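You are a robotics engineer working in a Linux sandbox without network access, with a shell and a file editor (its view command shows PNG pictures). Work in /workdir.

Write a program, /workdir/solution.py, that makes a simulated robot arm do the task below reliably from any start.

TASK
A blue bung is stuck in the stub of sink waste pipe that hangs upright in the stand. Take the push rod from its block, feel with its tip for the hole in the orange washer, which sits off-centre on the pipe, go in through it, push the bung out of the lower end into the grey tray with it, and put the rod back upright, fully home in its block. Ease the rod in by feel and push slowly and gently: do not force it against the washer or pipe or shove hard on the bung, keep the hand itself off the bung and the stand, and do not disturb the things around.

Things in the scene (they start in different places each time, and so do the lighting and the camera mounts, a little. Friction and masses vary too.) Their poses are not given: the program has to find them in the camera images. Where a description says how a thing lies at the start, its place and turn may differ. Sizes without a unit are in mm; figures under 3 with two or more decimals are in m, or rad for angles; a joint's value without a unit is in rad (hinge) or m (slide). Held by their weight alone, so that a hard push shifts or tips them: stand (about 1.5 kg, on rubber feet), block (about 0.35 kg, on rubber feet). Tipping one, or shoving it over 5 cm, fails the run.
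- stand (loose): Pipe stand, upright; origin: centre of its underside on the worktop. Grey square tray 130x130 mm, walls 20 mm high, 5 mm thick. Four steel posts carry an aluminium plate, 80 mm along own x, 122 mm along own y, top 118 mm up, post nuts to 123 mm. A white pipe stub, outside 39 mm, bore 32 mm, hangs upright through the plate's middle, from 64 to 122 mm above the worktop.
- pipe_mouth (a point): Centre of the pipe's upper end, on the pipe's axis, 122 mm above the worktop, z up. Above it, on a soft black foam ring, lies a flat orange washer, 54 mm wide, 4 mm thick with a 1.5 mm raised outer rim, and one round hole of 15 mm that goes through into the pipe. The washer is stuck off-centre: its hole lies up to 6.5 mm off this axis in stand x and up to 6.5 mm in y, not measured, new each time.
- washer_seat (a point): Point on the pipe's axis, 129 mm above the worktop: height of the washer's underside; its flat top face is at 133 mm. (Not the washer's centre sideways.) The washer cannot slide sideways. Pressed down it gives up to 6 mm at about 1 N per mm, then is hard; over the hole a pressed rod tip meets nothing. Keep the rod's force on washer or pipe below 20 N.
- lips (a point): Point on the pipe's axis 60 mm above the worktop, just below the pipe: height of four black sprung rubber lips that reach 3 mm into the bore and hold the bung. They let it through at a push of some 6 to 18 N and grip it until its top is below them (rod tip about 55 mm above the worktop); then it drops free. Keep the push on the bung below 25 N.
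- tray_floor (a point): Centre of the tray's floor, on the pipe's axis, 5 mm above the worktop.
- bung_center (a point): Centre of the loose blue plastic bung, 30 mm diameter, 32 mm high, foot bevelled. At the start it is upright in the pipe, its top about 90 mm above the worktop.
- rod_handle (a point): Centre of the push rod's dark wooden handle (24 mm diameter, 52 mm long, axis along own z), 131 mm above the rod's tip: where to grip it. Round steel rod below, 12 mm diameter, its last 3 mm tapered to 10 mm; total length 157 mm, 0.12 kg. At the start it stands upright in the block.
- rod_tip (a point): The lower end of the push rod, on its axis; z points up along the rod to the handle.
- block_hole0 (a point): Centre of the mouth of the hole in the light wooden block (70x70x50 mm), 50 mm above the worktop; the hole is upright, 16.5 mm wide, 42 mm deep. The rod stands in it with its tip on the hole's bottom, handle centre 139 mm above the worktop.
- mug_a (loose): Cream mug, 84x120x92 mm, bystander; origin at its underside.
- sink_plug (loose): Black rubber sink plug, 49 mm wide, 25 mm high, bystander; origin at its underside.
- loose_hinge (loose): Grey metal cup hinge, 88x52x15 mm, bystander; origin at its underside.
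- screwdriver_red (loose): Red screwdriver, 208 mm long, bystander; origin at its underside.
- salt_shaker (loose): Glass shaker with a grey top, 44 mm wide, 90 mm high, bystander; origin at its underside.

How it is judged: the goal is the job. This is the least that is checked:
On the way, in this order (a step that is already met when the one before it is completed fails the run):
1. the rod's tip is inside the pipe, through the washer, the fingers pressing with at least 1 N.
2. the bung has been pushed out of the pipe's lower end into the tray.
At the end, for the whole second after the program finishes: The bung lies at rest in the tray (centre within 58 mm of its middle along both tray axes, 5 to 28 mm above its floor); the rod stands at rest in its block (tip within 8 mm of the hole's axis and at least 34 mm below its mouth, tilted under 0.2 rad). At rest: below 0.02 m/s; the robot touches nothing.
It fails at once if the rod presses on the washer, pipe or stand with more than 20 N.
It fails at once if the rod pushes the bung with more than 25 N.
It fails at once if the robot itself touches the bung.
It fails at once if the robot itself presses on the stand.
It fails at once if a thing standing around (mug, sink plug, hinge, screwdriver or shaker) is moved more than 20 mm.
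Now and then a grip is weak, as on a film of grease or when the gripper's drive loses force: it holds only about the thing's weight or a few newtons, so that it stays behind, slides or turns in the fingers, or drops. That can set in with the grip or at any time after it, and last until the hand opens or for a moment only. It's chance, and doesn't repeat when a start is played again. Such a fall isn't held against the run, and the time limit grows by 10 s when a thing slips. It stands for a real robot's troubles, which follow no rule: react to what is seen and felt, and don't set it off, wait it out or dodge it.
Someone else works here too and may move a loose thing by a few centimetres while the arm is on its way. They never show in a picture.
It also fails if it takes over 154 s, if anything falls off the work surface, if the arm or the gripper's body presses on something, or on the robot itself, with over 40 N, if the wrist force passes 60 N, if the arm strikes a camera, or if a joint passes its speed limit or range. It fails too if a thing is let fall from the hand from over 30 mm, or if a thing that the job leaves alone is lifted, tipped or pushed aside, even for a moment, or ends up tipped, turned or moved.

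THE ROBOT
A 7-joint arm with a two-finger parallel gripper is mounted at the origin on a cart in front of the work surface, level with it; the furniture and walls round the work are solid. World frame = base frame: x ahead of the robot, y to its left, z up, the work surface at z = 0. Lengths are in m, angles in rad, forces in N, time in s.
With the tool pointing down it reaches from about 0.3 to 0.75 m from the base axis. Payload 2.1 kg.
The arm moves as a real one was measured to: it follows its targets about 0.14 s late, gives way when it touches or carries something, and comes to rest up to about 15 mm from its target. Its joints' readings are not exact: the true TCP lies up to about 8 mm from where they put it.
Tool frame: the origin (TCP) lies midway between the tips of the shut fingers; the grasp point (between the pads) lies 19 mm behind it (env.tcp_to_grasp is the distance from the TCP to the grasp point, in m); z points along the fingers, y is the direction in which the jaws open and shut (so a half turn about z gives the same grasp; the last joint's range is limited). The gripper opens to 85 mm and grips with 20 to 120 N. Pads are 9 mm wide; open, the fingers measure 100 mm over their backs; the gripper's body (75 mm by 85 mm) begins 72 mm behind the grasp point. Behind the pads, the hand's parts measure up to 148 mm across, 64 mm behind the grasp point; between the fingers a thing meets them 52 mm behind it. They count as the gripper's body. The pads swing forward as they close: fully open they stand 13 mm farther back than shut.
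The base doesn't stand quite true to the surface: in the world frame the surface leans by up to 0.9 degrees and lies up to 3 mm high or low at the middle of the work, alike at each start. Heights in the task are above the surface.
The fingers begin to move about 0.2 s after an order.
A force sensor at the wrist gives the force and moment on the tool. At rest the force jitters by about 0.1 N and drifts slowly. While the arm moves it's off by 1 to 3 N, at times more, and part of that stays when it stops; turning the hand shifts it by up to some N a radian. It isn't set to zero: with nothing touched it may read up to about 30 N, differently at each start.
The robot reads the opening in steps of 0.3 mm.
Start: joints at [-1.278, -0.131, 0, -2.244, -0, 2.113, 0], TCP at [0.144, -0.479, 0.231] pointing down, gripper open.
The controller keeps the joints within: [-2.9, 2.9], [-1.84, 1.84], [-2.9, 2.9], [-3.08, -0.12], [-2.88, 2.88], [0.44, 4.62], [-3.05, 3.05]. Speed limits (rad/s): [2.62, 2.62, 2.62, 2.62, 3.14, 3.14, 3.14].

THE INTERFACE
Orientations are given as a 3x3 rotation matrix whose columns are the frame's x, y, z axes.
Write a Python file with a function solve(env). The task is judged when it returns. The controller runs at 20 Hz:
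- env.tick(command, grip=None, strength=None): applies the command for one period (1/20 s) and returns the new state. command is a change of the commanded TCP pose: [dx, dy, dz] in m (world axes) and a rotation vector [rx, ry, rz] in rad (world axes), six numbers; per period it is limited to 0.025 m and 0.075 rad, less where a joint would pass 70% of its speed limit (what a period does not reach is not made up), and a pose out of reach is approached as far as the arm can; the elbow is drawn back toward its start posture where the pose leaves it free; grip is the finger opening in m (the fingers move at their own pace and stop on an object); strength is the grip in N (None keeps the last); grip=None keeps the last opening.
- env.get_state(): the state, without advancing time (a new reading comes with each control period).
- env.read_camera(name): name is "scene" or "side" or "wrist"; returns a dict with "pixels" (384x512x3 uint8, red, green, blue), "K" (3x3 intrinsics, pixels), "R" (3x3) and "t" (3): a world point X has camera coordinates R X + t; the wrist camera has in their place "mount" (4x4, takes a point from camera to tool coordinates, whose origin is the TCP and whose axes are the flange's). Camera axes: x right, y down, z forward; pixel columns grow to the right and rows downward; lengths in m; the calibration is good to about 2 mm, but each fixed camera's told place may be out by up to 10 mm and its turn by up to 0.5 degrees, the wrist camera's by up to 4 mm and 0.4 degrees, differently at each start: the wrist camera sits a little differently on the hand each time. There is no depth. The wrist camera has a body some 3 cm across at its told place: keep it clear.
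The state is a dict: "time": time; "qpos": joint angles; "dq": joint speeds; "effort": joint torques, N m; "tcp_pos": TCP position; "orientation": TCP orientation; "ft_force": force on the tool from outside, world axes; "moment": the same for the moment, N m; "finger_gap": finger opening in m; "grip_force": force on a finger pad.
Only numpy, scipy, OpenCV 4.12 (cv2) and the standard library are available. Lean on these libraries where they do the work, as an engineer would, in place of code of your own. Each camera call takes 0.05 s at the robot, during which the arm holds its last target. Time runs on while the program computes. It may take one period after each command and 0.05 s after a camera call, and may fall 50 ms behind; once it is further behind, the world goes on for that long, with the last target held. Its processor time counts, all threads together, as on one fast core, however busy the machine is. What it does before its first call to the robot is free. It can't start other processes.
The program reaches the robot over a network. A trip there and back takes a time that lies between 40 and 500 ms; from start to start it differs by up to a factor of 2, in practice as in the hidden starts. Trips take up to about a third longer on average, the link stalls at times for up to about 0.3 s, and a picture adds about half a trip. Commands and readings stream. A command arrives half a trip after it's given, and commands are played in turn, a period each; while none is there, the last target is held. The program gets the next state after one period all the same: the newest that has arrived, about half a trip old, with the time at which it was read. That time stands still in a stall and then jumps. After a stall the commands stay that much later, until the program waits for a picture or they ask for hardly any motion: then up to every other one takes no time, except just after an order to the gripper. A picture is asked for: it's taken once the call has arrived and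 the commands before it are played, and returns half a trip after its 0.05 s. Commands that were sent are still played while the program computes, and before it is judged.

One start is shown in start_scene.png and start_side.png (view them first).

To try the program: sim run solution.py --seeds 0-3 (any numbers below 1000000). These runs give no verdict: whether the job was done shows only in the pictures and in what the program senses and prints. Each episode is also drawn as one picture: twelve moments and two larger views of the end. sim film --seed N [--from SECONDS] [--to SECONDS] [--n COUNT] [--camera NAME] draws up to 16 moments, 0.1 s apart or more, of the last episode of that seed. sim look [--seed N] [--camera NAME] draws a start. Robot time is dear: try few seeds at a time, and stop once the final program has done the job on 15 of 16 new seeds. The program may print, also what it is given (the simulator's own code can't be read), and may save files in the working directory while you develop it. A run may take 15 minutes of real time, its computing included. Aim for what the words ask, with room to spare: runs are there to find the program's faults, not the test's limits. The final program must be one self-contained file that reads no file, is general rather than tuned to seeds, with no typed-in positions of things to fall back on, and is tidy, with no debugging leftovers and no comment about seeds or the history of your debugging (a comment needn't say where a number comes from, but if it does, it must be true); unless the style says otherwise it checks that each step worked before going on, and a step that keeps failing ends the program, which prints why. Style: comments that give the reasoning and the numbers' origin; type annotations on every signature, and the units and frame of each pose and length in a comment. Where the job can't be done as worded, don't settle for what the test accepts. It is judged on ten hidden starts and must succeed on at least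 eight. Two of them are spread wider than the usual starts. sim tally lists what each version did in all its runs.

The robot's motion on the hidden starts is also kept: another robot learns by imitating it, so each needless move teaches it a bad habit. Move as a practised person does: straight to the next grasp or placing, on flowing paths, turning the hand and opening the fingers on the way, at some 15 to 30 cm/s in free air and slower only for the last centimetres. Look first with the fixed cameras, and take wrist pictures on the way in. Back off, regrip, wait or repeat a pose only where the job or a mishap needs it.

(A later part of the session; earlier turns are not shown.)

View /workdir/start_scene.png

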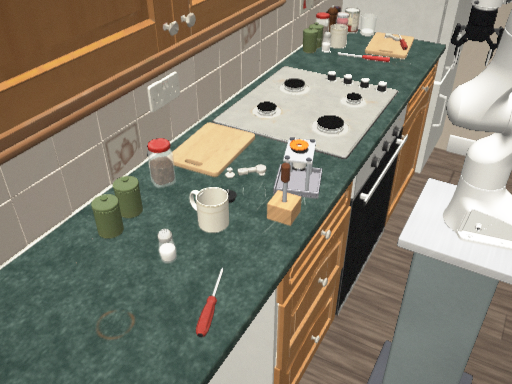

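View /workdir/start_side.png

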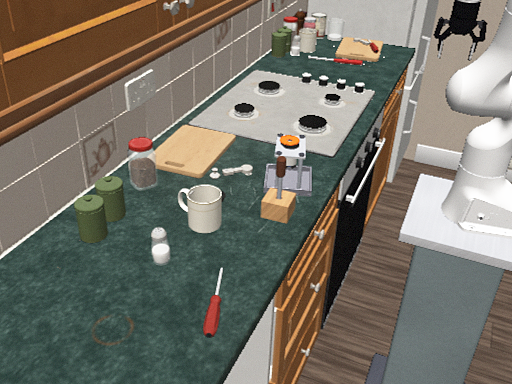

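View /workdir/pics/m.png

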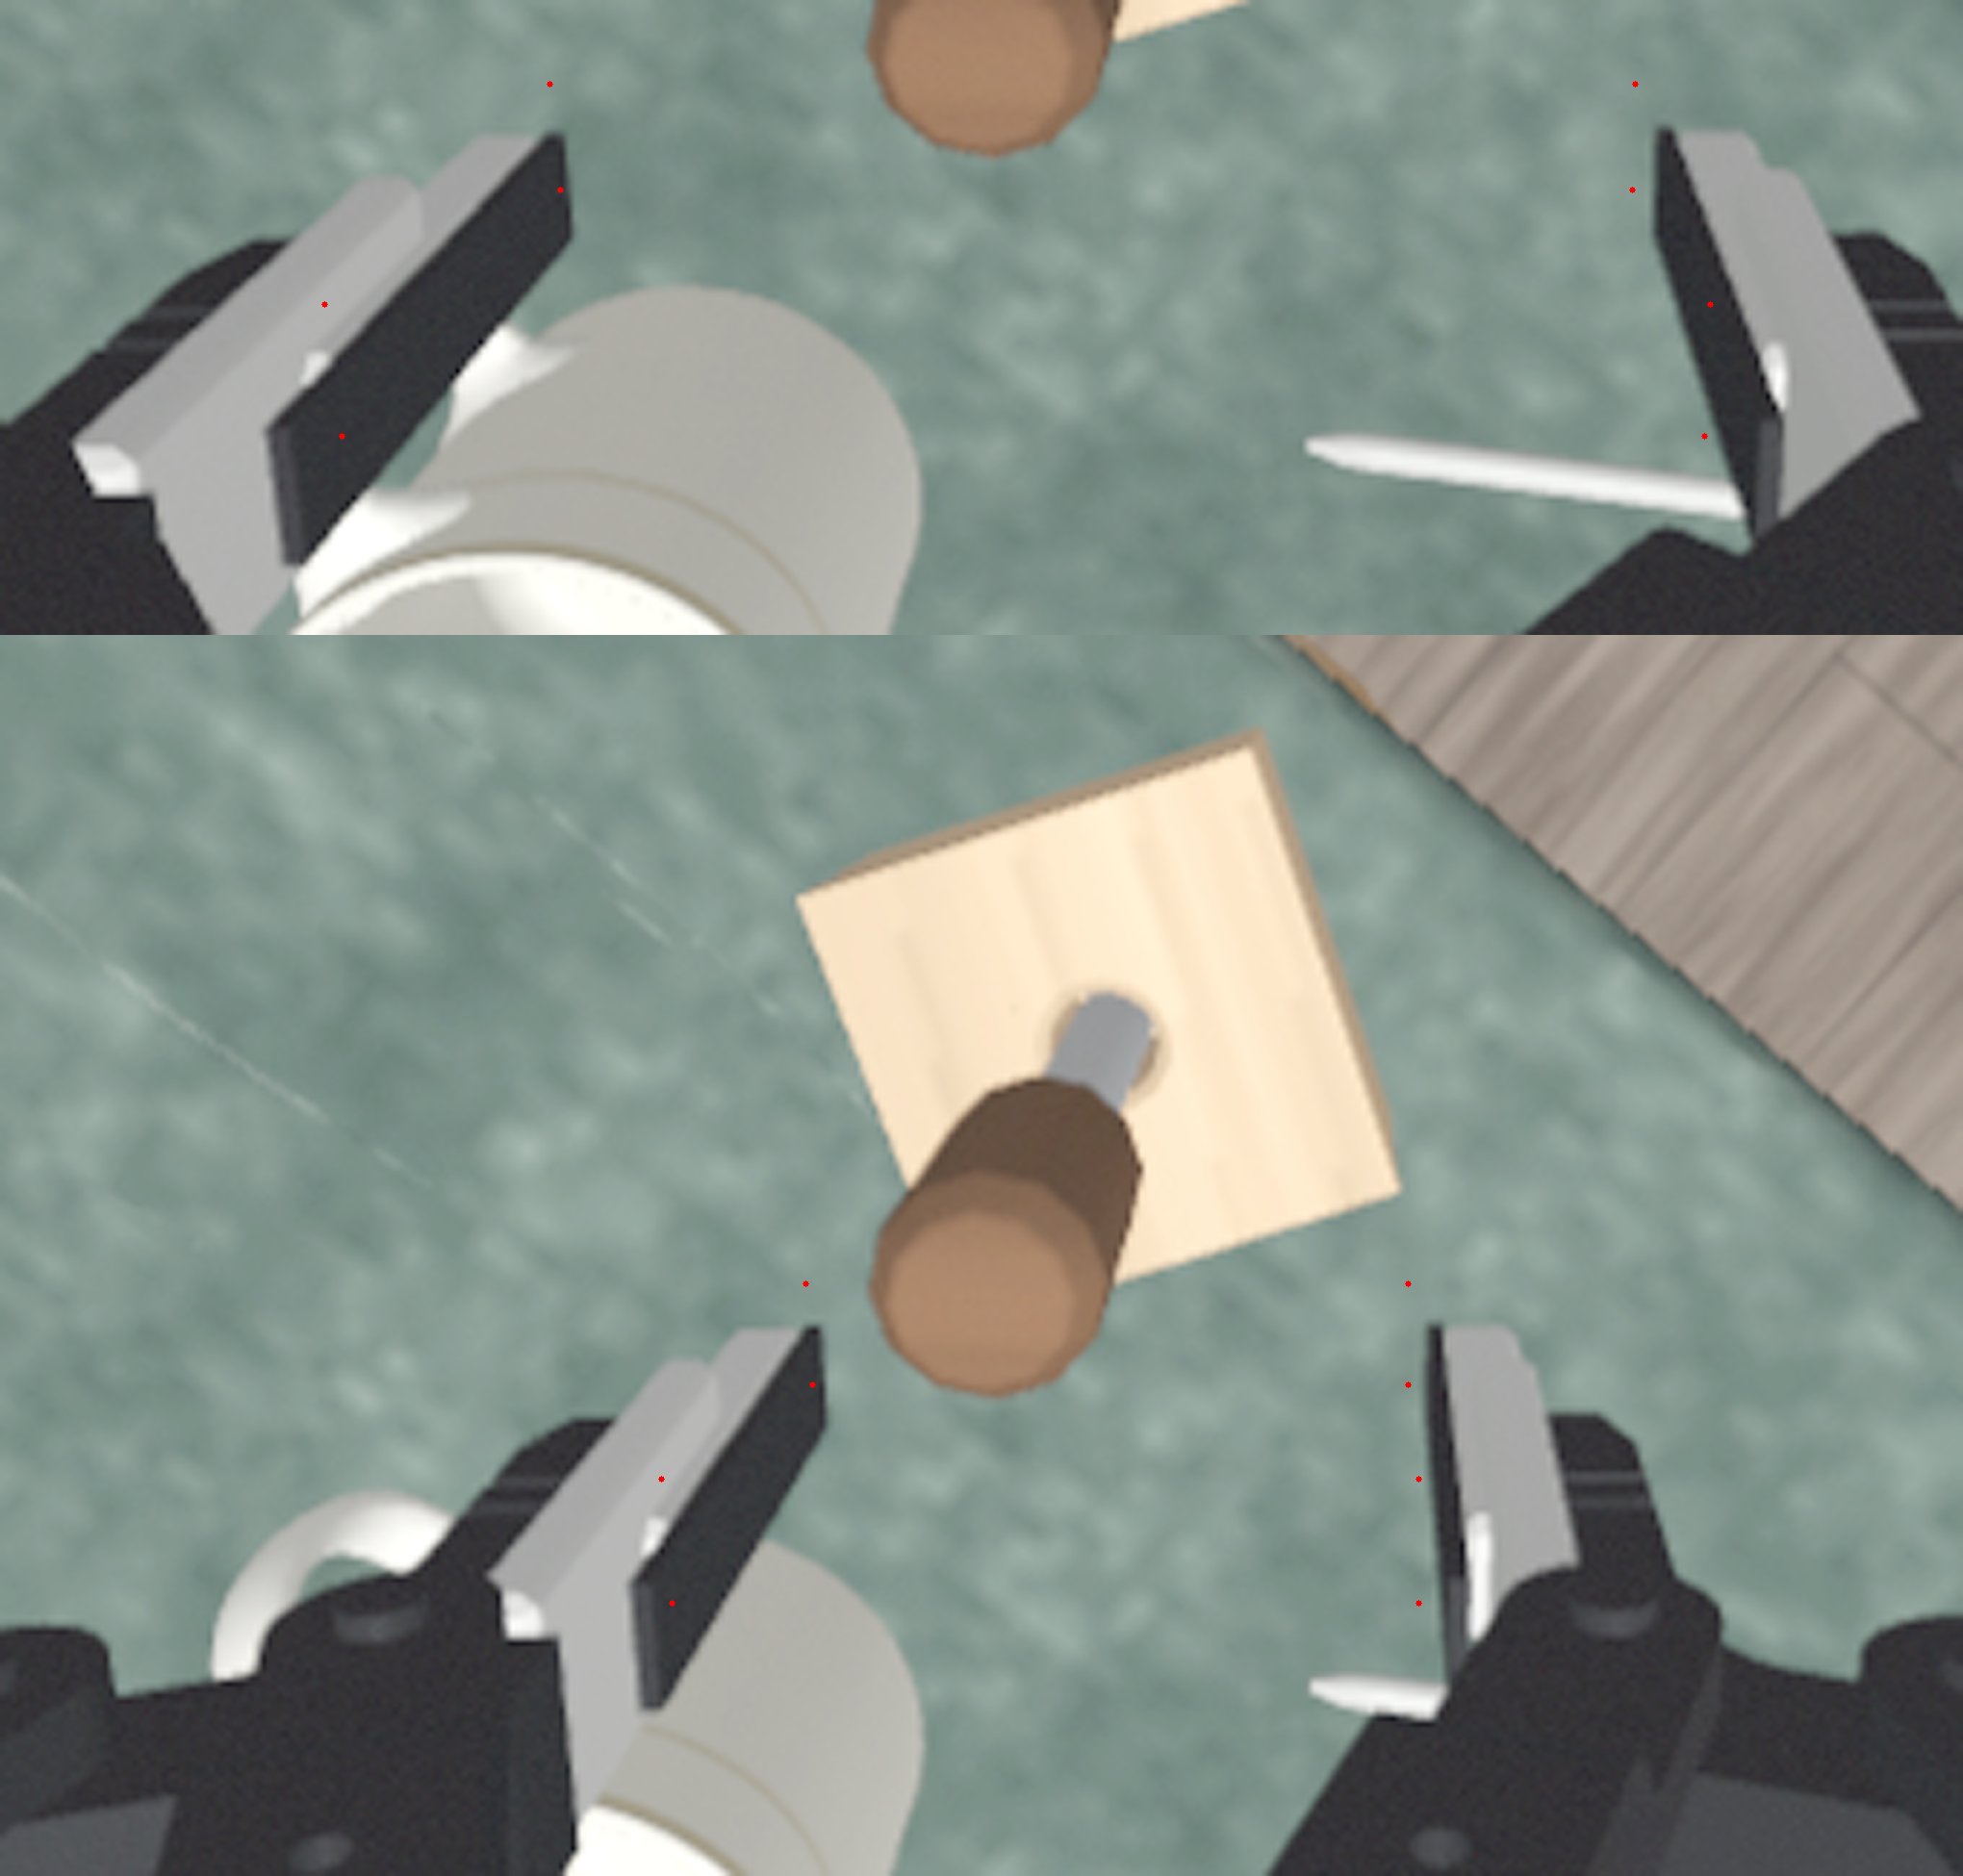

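```bash
cd /workdir; cat > vis.py <<'E'
import numpy as np, cv2
from dataclasses import dataclass
from scipy.optimize import least_squares
from scipy.spatial.transform import Rotation
@dataclass
class View:
    pixels: np.ndarray; K: np.ndarray; R: np.ndarray; origin: np.ndarray
    def project(self,p):
        x=(np.atleast_2d(p)-self.origin)@self.R@self.K.T; return x[:,:2]/x[:,2:]
    def at_height(self,uv,z):
        d=self.R@np.linalg.solve(self.K,[uv[0],uv[1],1]); return self.origin+d*(z-self.origin[2])/d[2]
def sample(img,uv):
    return cv2.remap(img,uv.astype(np.float32),None,cv2.INTER_LINEAR,borderMode=cv2.BORDER_REPLICATE)
def ring(r,z=0,n=24):
    a=np.arange(n)*2*np.pi/n; return np.c_[r*np.cos(a),r*np.sin(a),np.full(n,z)]
def outline(polys,hidden):
    I=[];J=[];T=[];N=[];B=[];off=0;cov=list(hidden)
    for b,uv in enumerate(polys):
        h=cv2.convexHull(uv.astype(np.float32),returnPoints=False).ravel()
        nx=np.roll(h,-1);e=uv[nx]-uv[h];L=np.linalg.norm(e,axis=1)+1e-9;cum=np.r_[0,np.cumsum(L)]
        s=np.arange(1,cum[-1],2.0);k=np.searchsorted(cum,s)-1;t=(s-cum[k])/L[k]
        n=np.c_[e[k,1],-e[k,0]]/L[k,None];p=uv[h[k]]+t[:,None]*e[k]
        keep=np.array([all(cv2.pointPolygonTest(c,(float(x),float(y)),True)<-2.5 for c in cov) for x,y in p])
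        I.append(off+h[k][keep]);J.append(off+nx[k][keep]);T.append(t[keep]);N.append(n[keep]);off+=len(uv)
        cov.append(uv[h].astype(np.float32))
    return np.concatenate(I),np.concatenate(J),np.concatenate(T)[:,None],np.concatenate(N)
def fit(view,model,x0,sigma,pol=None,hidden=(),reaches=(5,3,2,2),shift=0,dbg=None):
    img=view.pixels.astype(np.float32);x0=np.array(x0,float);sigma=np.array(sigma,float);x=x0.copy()
    def strength(p,n):
        g=sample(img,p-0.7*n)-sample(img,p+0.7*n)
        return np.linalg.norm(g,axis=-1)/3**.5 if pol is None else g@np.float32(pol)
    for it,reach in enumerate(reaches):
        polys=[view.project(b) for b in model(x)]
        i,j,t,n=outline(polys,hidden)
        uv=np.vstack(polys);p=uv[i]*(1-t)+uv[j]*t
        if it==0 and shift:
            g=np.mgrid[-shift:shift+1,-shift:shift+1].reshape(2,-1).T
            p=p+g[np.clip(strength(p[None,::2]+g[:,None],n[None,::2]),0,30).sum(1).argmax()]
        st=np.arange(-reach,reach+.1,.25)
        S=strength(p[:,None]+st[None,:,None]*n[:,None],n[:,None])
        k=(S*np.exp(-.5*(st/reach)**2)).argmax(1);pk=S[np.arange(len(k)),k]
        w=np.clip(S-.5*pk[:,None],0,None)*(np.abs(st[None]-st[k][:,None])<1.6)
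        d=(w*st).sum(1)/(w.sum(1)+1e-9);ok=pk>10;e=p+d[:,None]*n
        def gap(x):
            uv=view.project(np.vstack(model(x)));return ((uv[i]*(1-t)+uv[j]*t-e)*n).sum(1)
        def res(z):
            r=gap(x0+z*sigma)[ok];c=reach/5
            return np.r_[np.sign(r)*c*np.sqrt(np.log1p((r/c)**2))/.7,z]
        x=x0+sigma*least_squares(res,(x-x0)/sigma,max_nfev=8,xtol=1e-3,ftol=1e-3).x
    r=gap(x);good=ok&(np.abs(r)<.8)
    if dbg is not None:dbg.append((e,good,[view.project(b) for b in model(x)],r))
    return x,good.mean()
def draw(view,dbg,box,k=5):
    x0,y0,x1,y1=box
    im=cv2.resize(view.pixels[y0:y1,x0:x1,::-1],None,fx=k,fy=k,interpolation=cv2.INTER_CUBIC)
    for e,good,polys,r in dbg:
        for P in polys: cv2.polylines(im,[cv2.convexHull(((P-[x0,y0]+.5)*k*16-8).astype(np.int32))],True,(255,255,0),1,cv2.LINE_AA,4)
        for p,g in zip(e,good):cv2.circle(im,tuple(int(v) for v in (p-[x0,y0]+.5)*k),2,(0,255,0) if g else (0,0,255),-1)
    return im
def toolview(c,off=0): return View(c['pixels'],c['K'],c['mount'][:3,:3],c['mount'][:3,3]+off)
def pads(gap,zt,L,w=.0045): return [np.array([[x,s*gap/2,z] for x in(-w,w) for z in(zt,zt-L)]) for s in(-1,1)]
E
cat > t1.py <<'E'
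from vis import *
import pickle,glob,time
np.set_printoptions(precision=2,suppress=True,linewidth=200)
ims=[]
cs=[(pickle.load(open(f,'rb'))['wrist'],.0854,-.013) for f in sorted(glob.glob('data/start_*.pkl'))]
for f in sorted(glob.glob('data/ex1_*.pkl')):
    P=pickle.load(open(f,'rb'))['pics']; cs+=[(P[2][1],.0854,-.013),(P[4][1],.0854,-.013),(P[5][1],.05,-.0035),(P[6][1],.0241,-.0005)]
for c,gap,zt in cs:
    v=toolview(c);dbg=[];t=time.time()
    x,q=fit(v,lambda x:[p-x[:3] for p in pads(gap,zt,x[3],x[4])],[0,0,0,.046,.0045],[.004,.004,.004,.005,.001],pol=[-1/3]*3,shift=12,reaches=(4,3,2,2),dbg=dbg)
    print(gap,x*1e3,round(q,2),round(time.time()-t,3));ims.append(draw(v,dbg,(40,225,360,335),3))
cv2.imwrite('pics/m.png',np.vstack([np.hstack(ims[i:i+2]) for i in range(0,12,2)]))
E
python3 t1.py
```

View /workdir/pics/m.png

```text
0.0854 [-1.97 -2.23  1.49 46.56  5.06] 0.68 0.033
0.0854 [-3.22  0.71 -1.16 47.43  5.06] 0.71 0.028
0.0854 [ 0.51  1.17  4.08 43.86  5.  ] 0.68 0.028
0.0854 [-3.97  0.37 -0.92 47.3   5.18] 0.62 0.029
0.0854 [-0.06 -0.08  2.84 46.51  5.06] 0.69 0.03
0.0854 [ 0.99  1.1  -0.55 46.19  5.03] 0.69 0.026
0.0854 [ 3.25  1.92  0.27 44.14  5.  ] 0.67 0.021
0.0854 [ 0.04  2.26  5.29 43.88  4.99] 0.66 0.022
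0.0854 [-2.99  0.94 -0.48 47.14  5.06] 0.71 0.014
0.0854 [-3.01  0.94 -0.44 47.09  5.08] 0.72 0.014
0.05 [-2.69  1.04 -0.71 48.21  5.28] 0.69 0.013
0.0241 [-1.55  1.46  1.2  49.33  5.52] 0.74 0.012
0.0854 [-2.43  1.78  2.59 46.3   5.1 ] 0.69 0.014
0.0854 [-2.45  1.77  2.5  46.38  5.1 ] 0.69 0.015
0.05 [-0.85  2.56  5.37 46.17  5.23] 0.68 0.014
0.0241 [-0.97  2.06  4.25 47.62  5.6 ] 0.73 0.012
0.0854 [-1.95 -2.26  1.4  46.64  5.04] 0.72 0.015
0.0854 [-1.96 -2.25  1.38 46.65  5.05] 0.73 0.015
0.05 [-0.17 -1.19  4.65 46.45  5.1 ] 0.67 0.013
0.0241 [-0.53 -1.81  3.1  48.    5.42] 0.69 0.012
```

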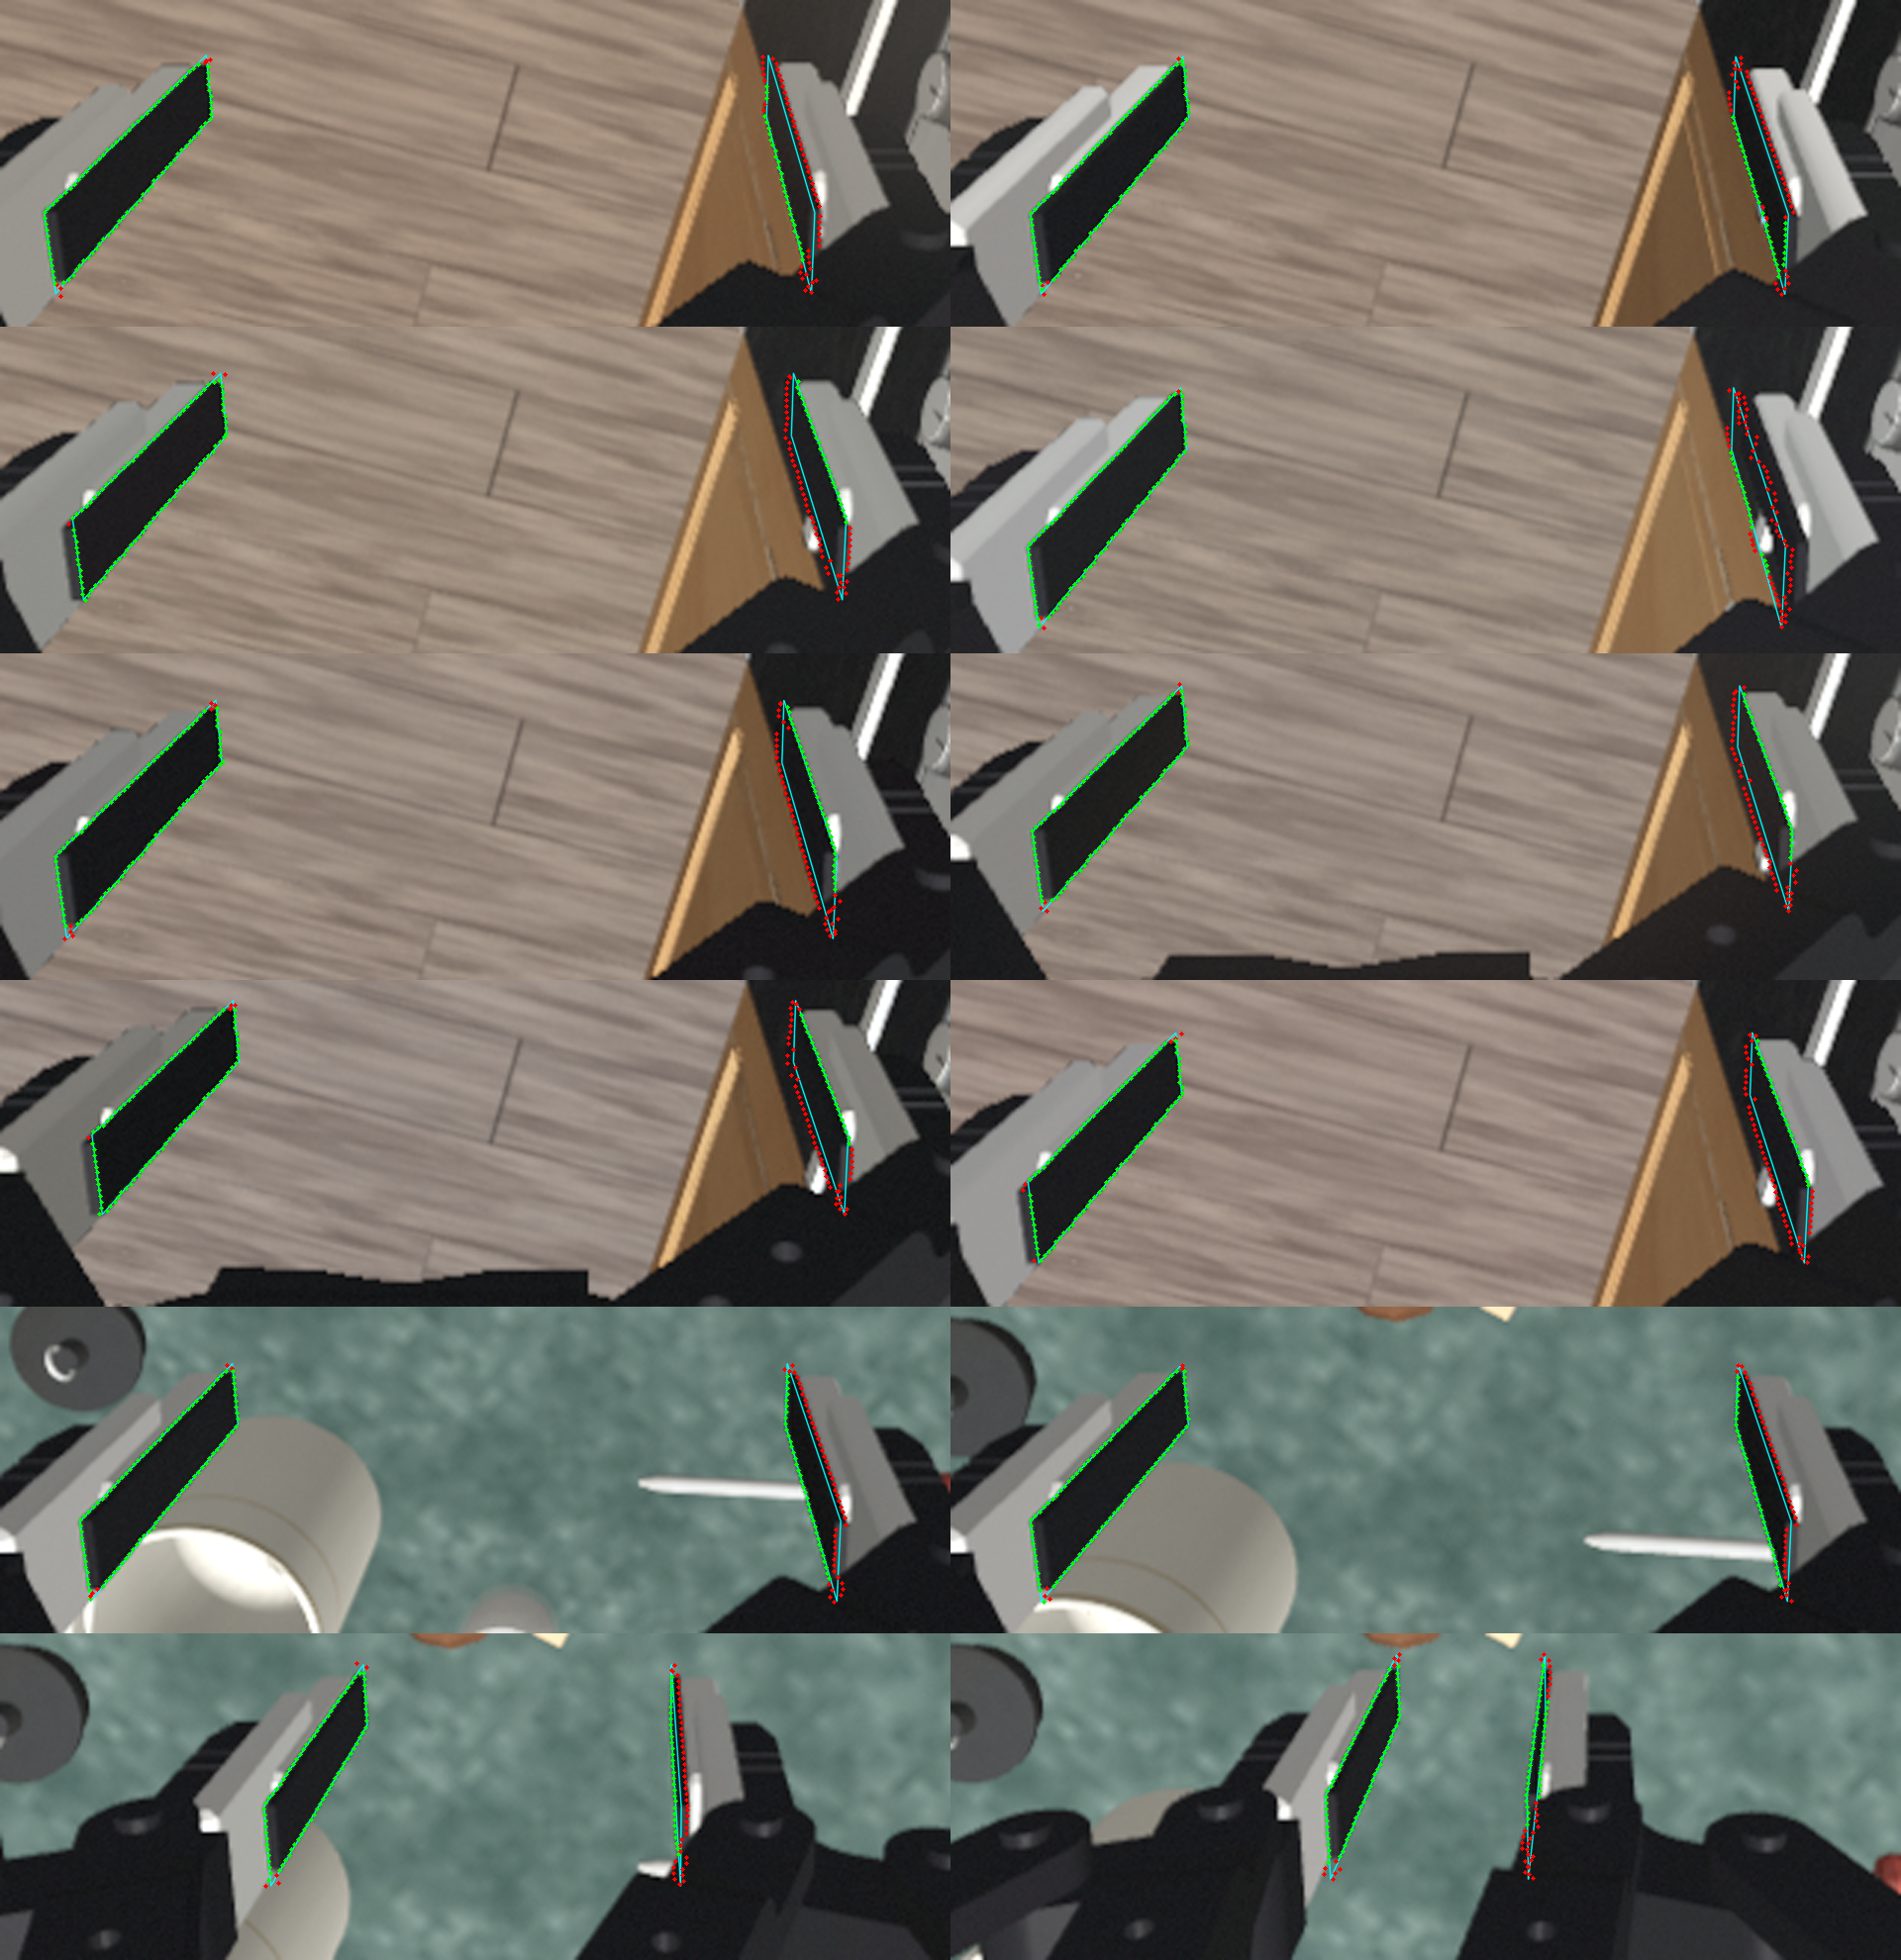

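```bash
cd /workdir; cat >> vis.py <<'E'
def pads(gap,zt,L,w,th): return [np.array([[x,s*(gap/2+y),z] for x in(-w,w) for y in (0,th) for z in(zt,zt-L)]) for s in(-1,1)]
E
sed -i 's/x\[3\],x\[4\])\],\[0,0,0,.046,.0045\],\[.004,.004,.004,.005,.001\]/x[3],x[4],x[5])],[0,0,0,.044,.0045,.0013],[.004,.004,.004,.005,.0003,.0003]/' t1.py; python3 t1.py
```

```text
0.0854 [-2.64 -2.28  1.47 44.31  4.43  1.32] 0.91 0.02
0.0854 [-3.93  0.78 -1.1  44.89  4.33  1.51] 0.89 0.017
0.0854 [-0.89  0.47  2.38 44.27  4.39  1.43] 0.78 0.021
0.0854 [-3.06  1.76  2.51 44.23  4.47  1.21] 0.79 0.014
0.0854 [-1.29 -0.68  1.47 44.59  4.43  1.33] 0.88 0.014
0.0854 [-0.37  0.42 -2.2  44.13  4.42  1.41] 0.75 0.017
0.0854 [ 2.1   1.35 -1.13 44.74  4.46  1.27] 0.77 0.015
0.0854 [-1.23  1.66  3.94 44.2   4.4   1.31] 0.79 0.021
0.0854 [-3.71  0.91 -0.46 44.74  4.38  1.32] 0.97 0.016
0.0854 [-3.72  0.91 -0.44 44.7   4.39  1.33] 0.97 0.017
0.05 [-3.7   0.97 -0.88 44.65  4.37  1.32] 0.94 0.014
0.0241 [-3.75  0.95 -1.13 45.2   4.42  1.18] 0.76 0.02
0.0854 [-3.13  1.73  2.36 44.22  4.45  1.27] 0.94 0.016
0.0854 [-3.14  1.72  2.3  44.27  4.45  1.27] 0.93 0.015
0.05 [-3.19  1.61  1.64 43.9   4.44  1.32] 0.95 0.015
0.0241 [-2.94  1.56  2.02 44.4   4.66  0.94] 0.8 0.017
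0.0854 [-2.59 -2.29  1.29 44.52  4.43  1.3 ] 0.94 0.026
0.0854 [-2.61 -2.29  1.25 44.54  4.44  1.3 ] 0.94 0.027
0.05 [-2.52 -2.31  0.83 44.43  4.43  1.27] 0.91 0.026
0.0241 [-2.6  -2.38  0.61 44.5   4.48  1.18] 0.74 0.035
```

```bash
cd /workdir; cat > t2.py <<'E'
from vis import *
import pickle,glob,time
np.set_printoptions(precision=2,suppress=True,linewidth=200)
ims=[]
def wv(c,s,off): return View(c['pixels'],c['K'],s['orientation']@c['mount'][:3,:3],s['tcp_pos']+s['orientation']@(c['mount'][:3,3]+off))
def blob(m):
    n,l,st,ce=cv2.connectedComponentsWithStats(m); i=1+st[1:,4].argmax(); return np.argwhere(l==i)[:,::-1]
for f in sorted(glob.glob('data/ex1_*.pkl')):
    D=pickle.load(open(f,'rb'));P=D['pics']
    off,q=fit(toolview(P[5][1]),lambda x:[p-x for p in pads(.05,-.003,.0445,.0044,.0013)],[0,0,0],[.004]*3,pol=[-1/3]*3,shift=12,reaches=(4,3,2,2))
    print('off',off*1e3,q)
    for k in (2,3,4,5):
        v=wv(P[k][1],P[k][3],off);hsv=cv2.cvtColor(v.pixels,cv2.COLOR_RGB2HSV);dbg=[]
        pts=blob(cv2.inRange(hsv,(10,35,200),(35,140,255)))
        w=np.array([v.at_height(p,.05) for p in cv2.convexHull(pts)[:,0]]);(cx,cy),sz,a=cv2.minAreaRect((w[:,:2]*1e3).astype(np.float32))
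        sq=np.array([[1,1,0],[1,-1,0],[-1,-1,0],[-1,1,0]])*.035
        b,q=fit(v,lambda x:[x[:3]+Rotation.from_euler('z',x[3]).apply(sq)],[cx/1e3,cy/1e3,.05,np.radians(a)],[.01,.01,.01,.1],pol=[1,0,0],dbg=dbg)
        def hm(x):
            return [x[:3]+np.vstack([ring(x[5]-x[3],.026),ring(x[5],.026-x[4]),ring(x[5],-.026+x[4]),ring(x[5]-x[3],-.026)])]
        h,q2=fit(v,hm,[b[0],b[1],b[2]+.089,.002,.003,.012],[.005,.005,.0005,.002,.002,.001],shift=6,dbg=dbg)
        print(k,np.round(sz,1),b[:3]*1e3,round(q,2),h*1e3,round(q2,2))
        if k in(3,4):ims.append(draw(v,dbg,(150,110,290,260),4))
    for k in (8,9):
        v=wv(P[k][1],P[k][3],off);hsv=cv2.cvtColor(v.pixels,cv2.COLOR_RGB2HSV);dbg=[]
        pts=blob(cv2.inRange(hsv,(8,120,200),(30,255,255)));w=v.at_height(pts.mean(0),.133)
        w,q=fit(v,lambda x:[x+np.vstack([ring(.027,.0015,48),ring(.027,-.004,48)])],w,[.01]*3,pol=[.5,0,-.5],dbg=dbg)
        h,q2=fit(v,lambda x:[x+ring(.0075)],w,[.01,.01,.0001],pol=[-.5,0,.5],dbg=dbg)
        print(k,w*1e3,q,h*1e3,q2);c=v.project(w)[0].astype(int)
        if k==8:ims.append(draw(v,dbg,(c[0]-70,c[1]-75,c[0]+70,c[1]+75),4))
cv2.imwrite('pics/m.png',np.vstack([np.hstack(ims[i:i+3]) for i in range(0,9,3)]))
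E
python3 t2.py
```

View /workdir/pics/m.png

```text
off [-3.68  0.98 -0.2 ] 0.9387755102040817
2 [71.  70.9] [420.81 355.33  55.99] 0.89 [420.62 354.07 144.97   2.1    5.66  11.51] 1.0
3 [71.2 71.1] [419.39 351.74  56.69] 0.9 [418.82 350.47 145.67   2.     5.68  11.47] 1.0
4 [71.3 71.1] [419.14 352.02  56.04] 0.88 [418.7  350.67 145.01   2.33   5.57  11.53] 0.95
5 [71.4 71.2] [419.04 352.11  56.2 ] 0.88 [418.56 350.67 145.17   2.     5.77  11.53] 0.97
8 [489.6   -3.31 125.78] 1.0 [488.91  -3.2  125.78] 1.0
9 [489.49  -2.55 127.35] 1.0 [488.72  -2.41 127.36] 1.0
off [-3.17  1.62  1.69] 0.9395973154362416
2 [70.9 70.8] [427.25 337.48  55.54] 0.85 [426.32 336.6  144.52   2.56   5.98  11.54] 1.0
3 [71.1 70.8] [425.23 333.85  56.66] 0.85 [424.14 333.04 145.64   2.47   6.29  11.58] 1.0
4 [71.2 71.1] [424.81 334.41  56.02] 0.83 [423.77 333.52 144.99   2.81   6.34  11.64] 0.99
5 [71.3 71.1] [424.74 334.47  56.15] 0.84 [423.72 333.56 145.12   2.86   6.34  11.61] 0.99
8 [477.6   63.95 127.23] 1.0 [477.25  64.07 127.24] 1.0
9 [476.71  65.69 128.79] 0.8321167883211679 [475.94  65.74 128.8 ] 1.0
off [-2.57 -2.32  1.18] 0.912751677852349
2 [71.1 70.6] [449.9  358.63  55.83] 0.88 [449.27 357.61 144.81   2.34   5.85  11.57] 1.0
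3 [71.1 70.7] [448.71 354.88  56.44] 0.89 [447.87 353.89 145.42   2.29   6.12  11.58] 1.0
4 [71.5 71.1] [448.15 355.34  56.  ] 0.88 [447.32 354.25 144.97   2.56   6.09  11.59] 0.99
5 [71.8 71.2] [447.97 355.46  56.2 ] 0.88 [447.19 354.31 145.17   2.55   6.14  11.6 ] 0.99
8 [514.83 149.82 128.34] 1.0 [514.38 149.73 128.35] 1.0
9 [514.33 150.65 129.4 ] 0.8840579710144928 [513.6 150.5 129.4] 1.0
```

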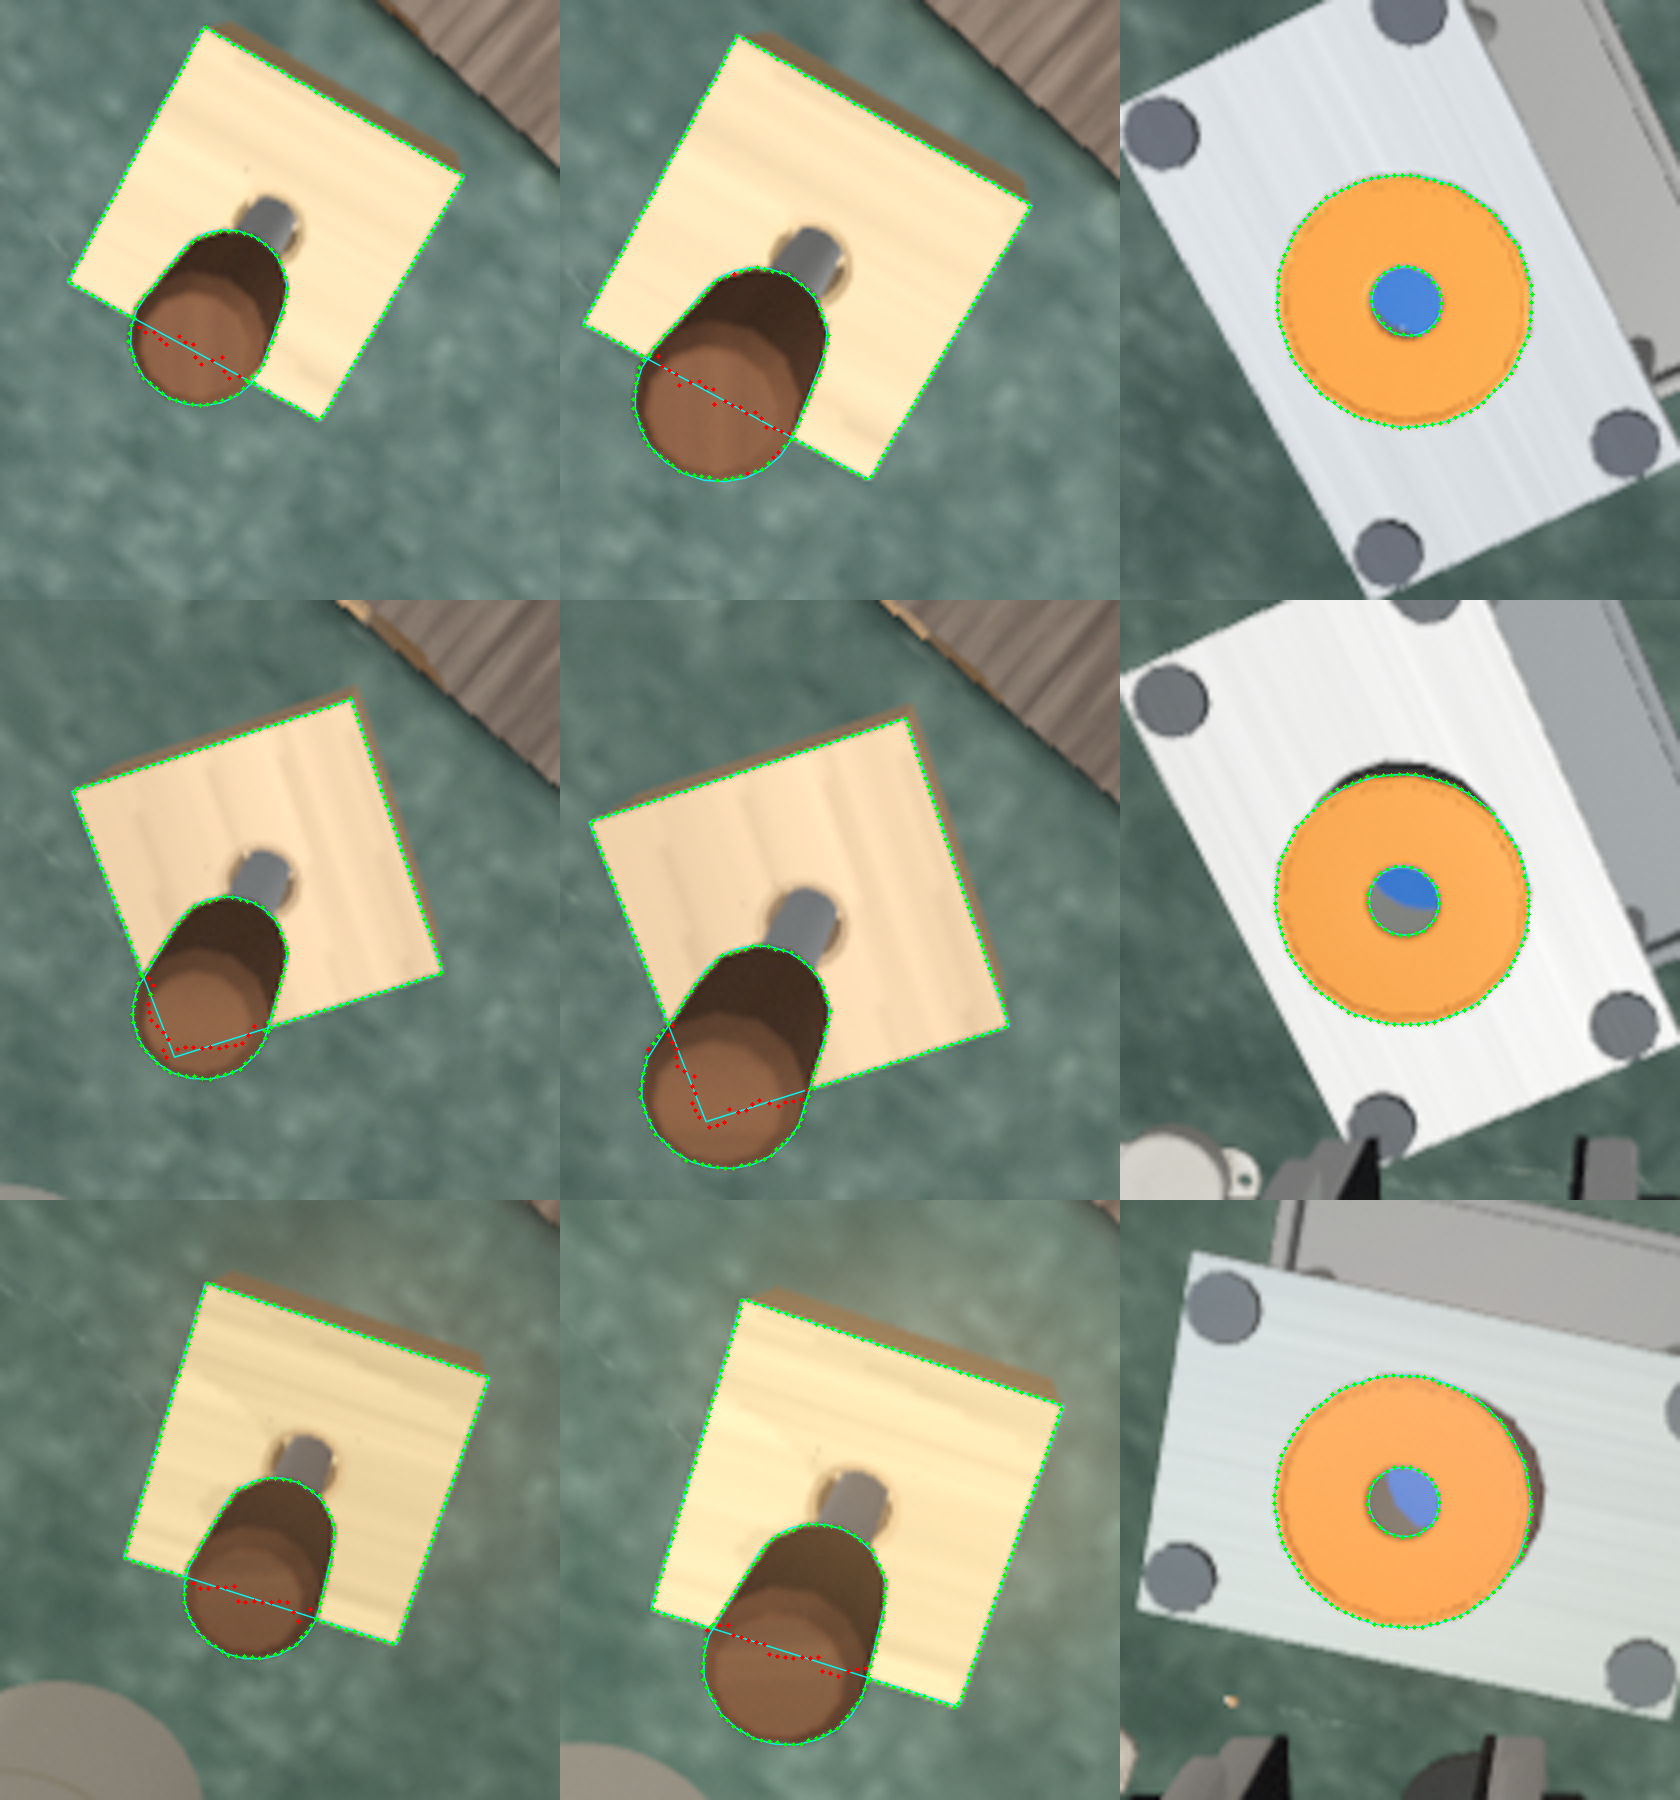

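```bash
cd /workdir; (cat vis.py; sed '/^if __name__/,$d' coarse.py | sed 's/\bring(/ring0(/g'; cat <<'E'
import pickle,time
Rot=Rotation
def wv(c,s,off): return View(c['pixels'],c['K'],s['orientation']@c['mount'][:3,:3],s['tcp_pos']+s['orientation']@(c['mount'][:3,3]+off))
def blob(m):
    n,l,st,ce=cv2.connectedComponentsWithStats(m); i=1+st[1:,4].argmax(); return np.argwhere(l==i)[:,::-1]
def solve(env):
    s=env.get_state(); cmd=s['tcp_pos'].copy(); Rc=s['orientation'].copy(); log=[];pics=[];des=[cmd.copy()]*20;trim=[np.zeros(3)]*20;tag=['']
    pt=[np.zeros(3)]
    def tick(p,R,tr=False,**k):
        nonlocal cmd,Rc,s
        t=trim[-1].copy()
        if tr and np.linalg.norm((des[-17]-p)[:2])<.001:
            e=p+R@pt[0]-s['tcp_pos']-s['orientation']@pt[0]; t[:2]+=.15*(trim[-16]+e-t)[:2]
        trim.append(t);des.append(p);c=p+t
        s=env.tick(np.r_[c-cmd,Rot.from_matrix(R@Rc.T).as_rotvec()],**k); cmd=c.copy();Rc=R.copy(); log.append((tag[0],p.copy(),t,Rc.copy(),s)); return s
    def path(legs,R,w=11,stop=None,**k):
        P=[des[-1]]+[l[0] for l in legs];T=np.r_[0,np.cumsum([np.linalg.norm(P[i+1]-P[i])/l[1] for i,l in enumerate(legs)])]
        t=np.arange(-w,T[-1]*20+w+1)/20;win=np.hanning(w+2)[1:-1];win/=win.sum()
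        Q=np.array([np.convolve(np.interp(t,T,c),win,'valid') for c in np.array(P).T]).T
        R0=Rc.copy();rv=Rot.from_matrix(R@R0.T).as_rotvec()
        for i,q in enumerate(Q[1:]):
            u=min(1,(i+1)/len(Q)/.85);u=u*u*(3-2*u);tick(q,Rot.from_rotvec(rv*u).as_matrix()@R0,**k)
            if stop and stop():return True
    def hold(T,**k):
        for i in range(int(T*20)):tick(des[-1],Rc,**k)
    def pic(n='wrist'):
        a=env.get_state(); c=env.read_camera(n); b=env.get_state(); pics.append((n,c,a,b,tag[0])); return c,b
    def retrim():
        s=env.get_state();p=s['tcp_pos']+s['orientation']@pt[0]-Rc@pt[0]
        trim.extend([cmd-p]*20);des.extend([p]*20)
    Z=np.array([0,0,1.])
    try:
        w,h=find(pic('scene')[0]); w2,h2=find(pic('side')[0])
        w=(w[0][1]+w2[0][1])/2;h=(h[0][1]+h2[0][1])/2
        y=np.arctan2(h[1]+w[1],h[0]+w[0]); R=np.array([[np.cos(y),np.sin(y),0],[np.sin(y),-np.cos(y),0],[0,0,-1]])
        tag[0]='go';path([(np.r_[h[:2],.25],.28),(np.r_[h[:2],.205],.1)],R,w=19,grip=.05);hold(.2);c,b=pic()
        off,q=fit(toolview(c),lambda x:[p-x for p in pads(.05,-.003,.0445,.0044,.0013)],[0,0,0],[.004]*3,pol=[-1/3]*3,shift=12,reaches=(4,3,2,2))
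        v=wv(c,b,off);hsv=cv2.cvtColor(v.pixels,cv2.COLOR_RGB2HSV)
        pts=blob(cv2.inRange(hsv,(10,35,200),(35,140,255)))
        ww=np.array([v.at_height(p,.05) for p in cv2.convexHull(pts)[:,0]]);(cx,cy),sz,a=cv2.minAreaRect((ww[:,:2]*1e3).astype(np.float32))
        sq=np.array([[1,1,0],[1,-1,0],[-1,-1,0],[-1,1,0]])*.035
        bl,q=fit(v,lambda x:[x[:3]+Rotation.from_euler('z',x[3]).apply(sq)],[cx/1e3,cy/1e3,.05,np.radians(a)],[.01,.01,.01,.1],pol=[1,0,0])
        hh,q2=fit(v,lambda x:[x+np.vstack([ring(.0093,.026),ring(.0116,.02),ring(.0116,-.02),ring(.0093,-.026)])],bl[:3]+.087*Z,[.005,.005,.0005],shift=6)
        print(off,bl,hh,q,q2,h,w)
        retrim();g=hh-.019*Z
        tag[0]='down';path([(g+.055*Z,.05),(g+.015*Z,.05),(g,.02)],R,tr=True);hold(.5,tr=True);pic()
        tag[0]='close';hold(1.5,grip=0,strength=60);pic()
        pt[0]=np.array([0,0,.112]);retrim();p=des[-1]
        tag[0]='lift';path([(p+.05*Z,.06),(np.r_[p[:2],.275],.2),(np.r_[w[:2]+hh[:2]-h[:2],.30],.25),(np.r_[w[:2]+hh[:2]-h[:2],.275],.06)],R,w=15);hold(.2);c,b=pic()
        v=wv(c,b,off);hsv=cv2.cvtColor(v.pixels,cv2.COLOR_RGB2HSV)
        pts=blob(cv2.inRange(hsv,(8,120,200),(30,255,255)));wf=v.at_height(cv2.minEnclosingCircle(pts)[0],.133)
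        wf,q=fit(v,lambda x:[x+np.vstack([ring(.027,.0015,48),ring(.027,-.004,48)])],wf,[.01]*3,pol=[.5,0,-.5]);print(wf,q)
        retrim();t=wf+.112*Z+R[:,1]*.015
        tag[0]='touch';path([(t+.018*Z,.04)],R,tr=True);f0=s['ft_force']
        path([(t-.02*Z,.008)],R,tr=True,stop=lambda:s['ft_force'][2]-f0[2]>3);hold(1);pic()
        t=wf+.112*Z
        tag[0]='up';path([(des[-1]+.025*Z,.04),(t+.02*Z,.03),(t+.01*Z,.012)],R,tr=True);hold(1,tr=True);pic();f0=s['ft_force']
        tag[0]='in';r=path([(t-.02*Z,.012)],R,tr=True,stop=lambda:s['ft_force'][2]-f0[2]>4)
        if not r:
            tag[0]='push';path([(t-.12*Z,.01)],R,stop=lambda:s['ft_force'][2]-f0[2]>20 or s['tcp_pos'][2]<t[2]-.072);hold(1.5)
        pic();pic('scene');pic('side')
        p=des[-1];tag[0]='out';path([(np.r_[p[:2],.275],.06)],R);hold(.3);pic()
        tag[0]='back';path([(np.r_[bl[:2],.27],.25),(np.r_[bl[:2],.195],.12)],R,w=15);hold(.2);pic();hold(1);pic()
    finally:
        pickle.dump(dict(log=log,pics=pics,w=w,h=h,off=off),open('data/ex2_%d.pkl'%(time.time_ns()//1000%10**10),'wb'))
E
) > ex2.py; sim run ex2.py --seeds 3-5
```

```text
seed 3: ran (40.44 s)
  peaks (forces smoothed over 0.04 s; joint_speed as a share of its limit): {'wrist_N': 6.9, 'joint_speed': 0.24}
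  printed:
    [-0.00075462  0.00048866  0.0022568 ] [0.43164941 0.23803033 0.05440882 0.11088306] [0.43130118 0.23750346 0.14154543] 0.8846153846153846 1.0 [0.43227863 0.23198725 0.139     ] [0.48092429 0.07521642 0.133     ]
    [0.48367351 0.07562605 0.1280439 ] 0.9081632653061225
seed 4: ran (54.94 s)
  peaks (forces smoothed over 0.04 s; joint_speed as a share of its limit): {'wrist_N': 6.86, 'joint_speed': 0.28}
  printed:
    [-0.0002396   0.00039316 -0.00253883] [0.44598305 0.33211939 0.05539901 0.35619113] [0.44564833 0.33139934 0.14261321] 0.8774193548387097 1.0 [0.43993223 0.33321175 0.139     ] [0.45877259 0.09621673 0.133     ]
    [0.46845949 0.08417756 0.12841497] 0.8775510204081632
seed 5: ran (52.95 s)
  peaks (forces smoothed over 0.04 s; joint_speed as a share of its limit): {'wrist_N': 6.35, 'joint_speed': 0.25}
  printed:
    [ 0.00210849  0.00135787 -0.0011029 ] [0.43902568 0.26490279 0.05484019 0.5706285 ] [0.43894339 0.26409014 0.14199291] 0.8974358974358975 0.971830985915493 [0.43849318 0.26523816 0.139     ] [0.53065612 0.07089395 0.133     ]
    [0.53489994 0.06022388 0.12822954] 0.8571428571428571
seed 3 drawn, picture: /workdir/pics/film_14_3.png
seed 4 drawn, picture: /workdir/pics/film_14_4.png
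seed 5 drawn, picture: /workdir/pics/film_14_5.png
3 run
```

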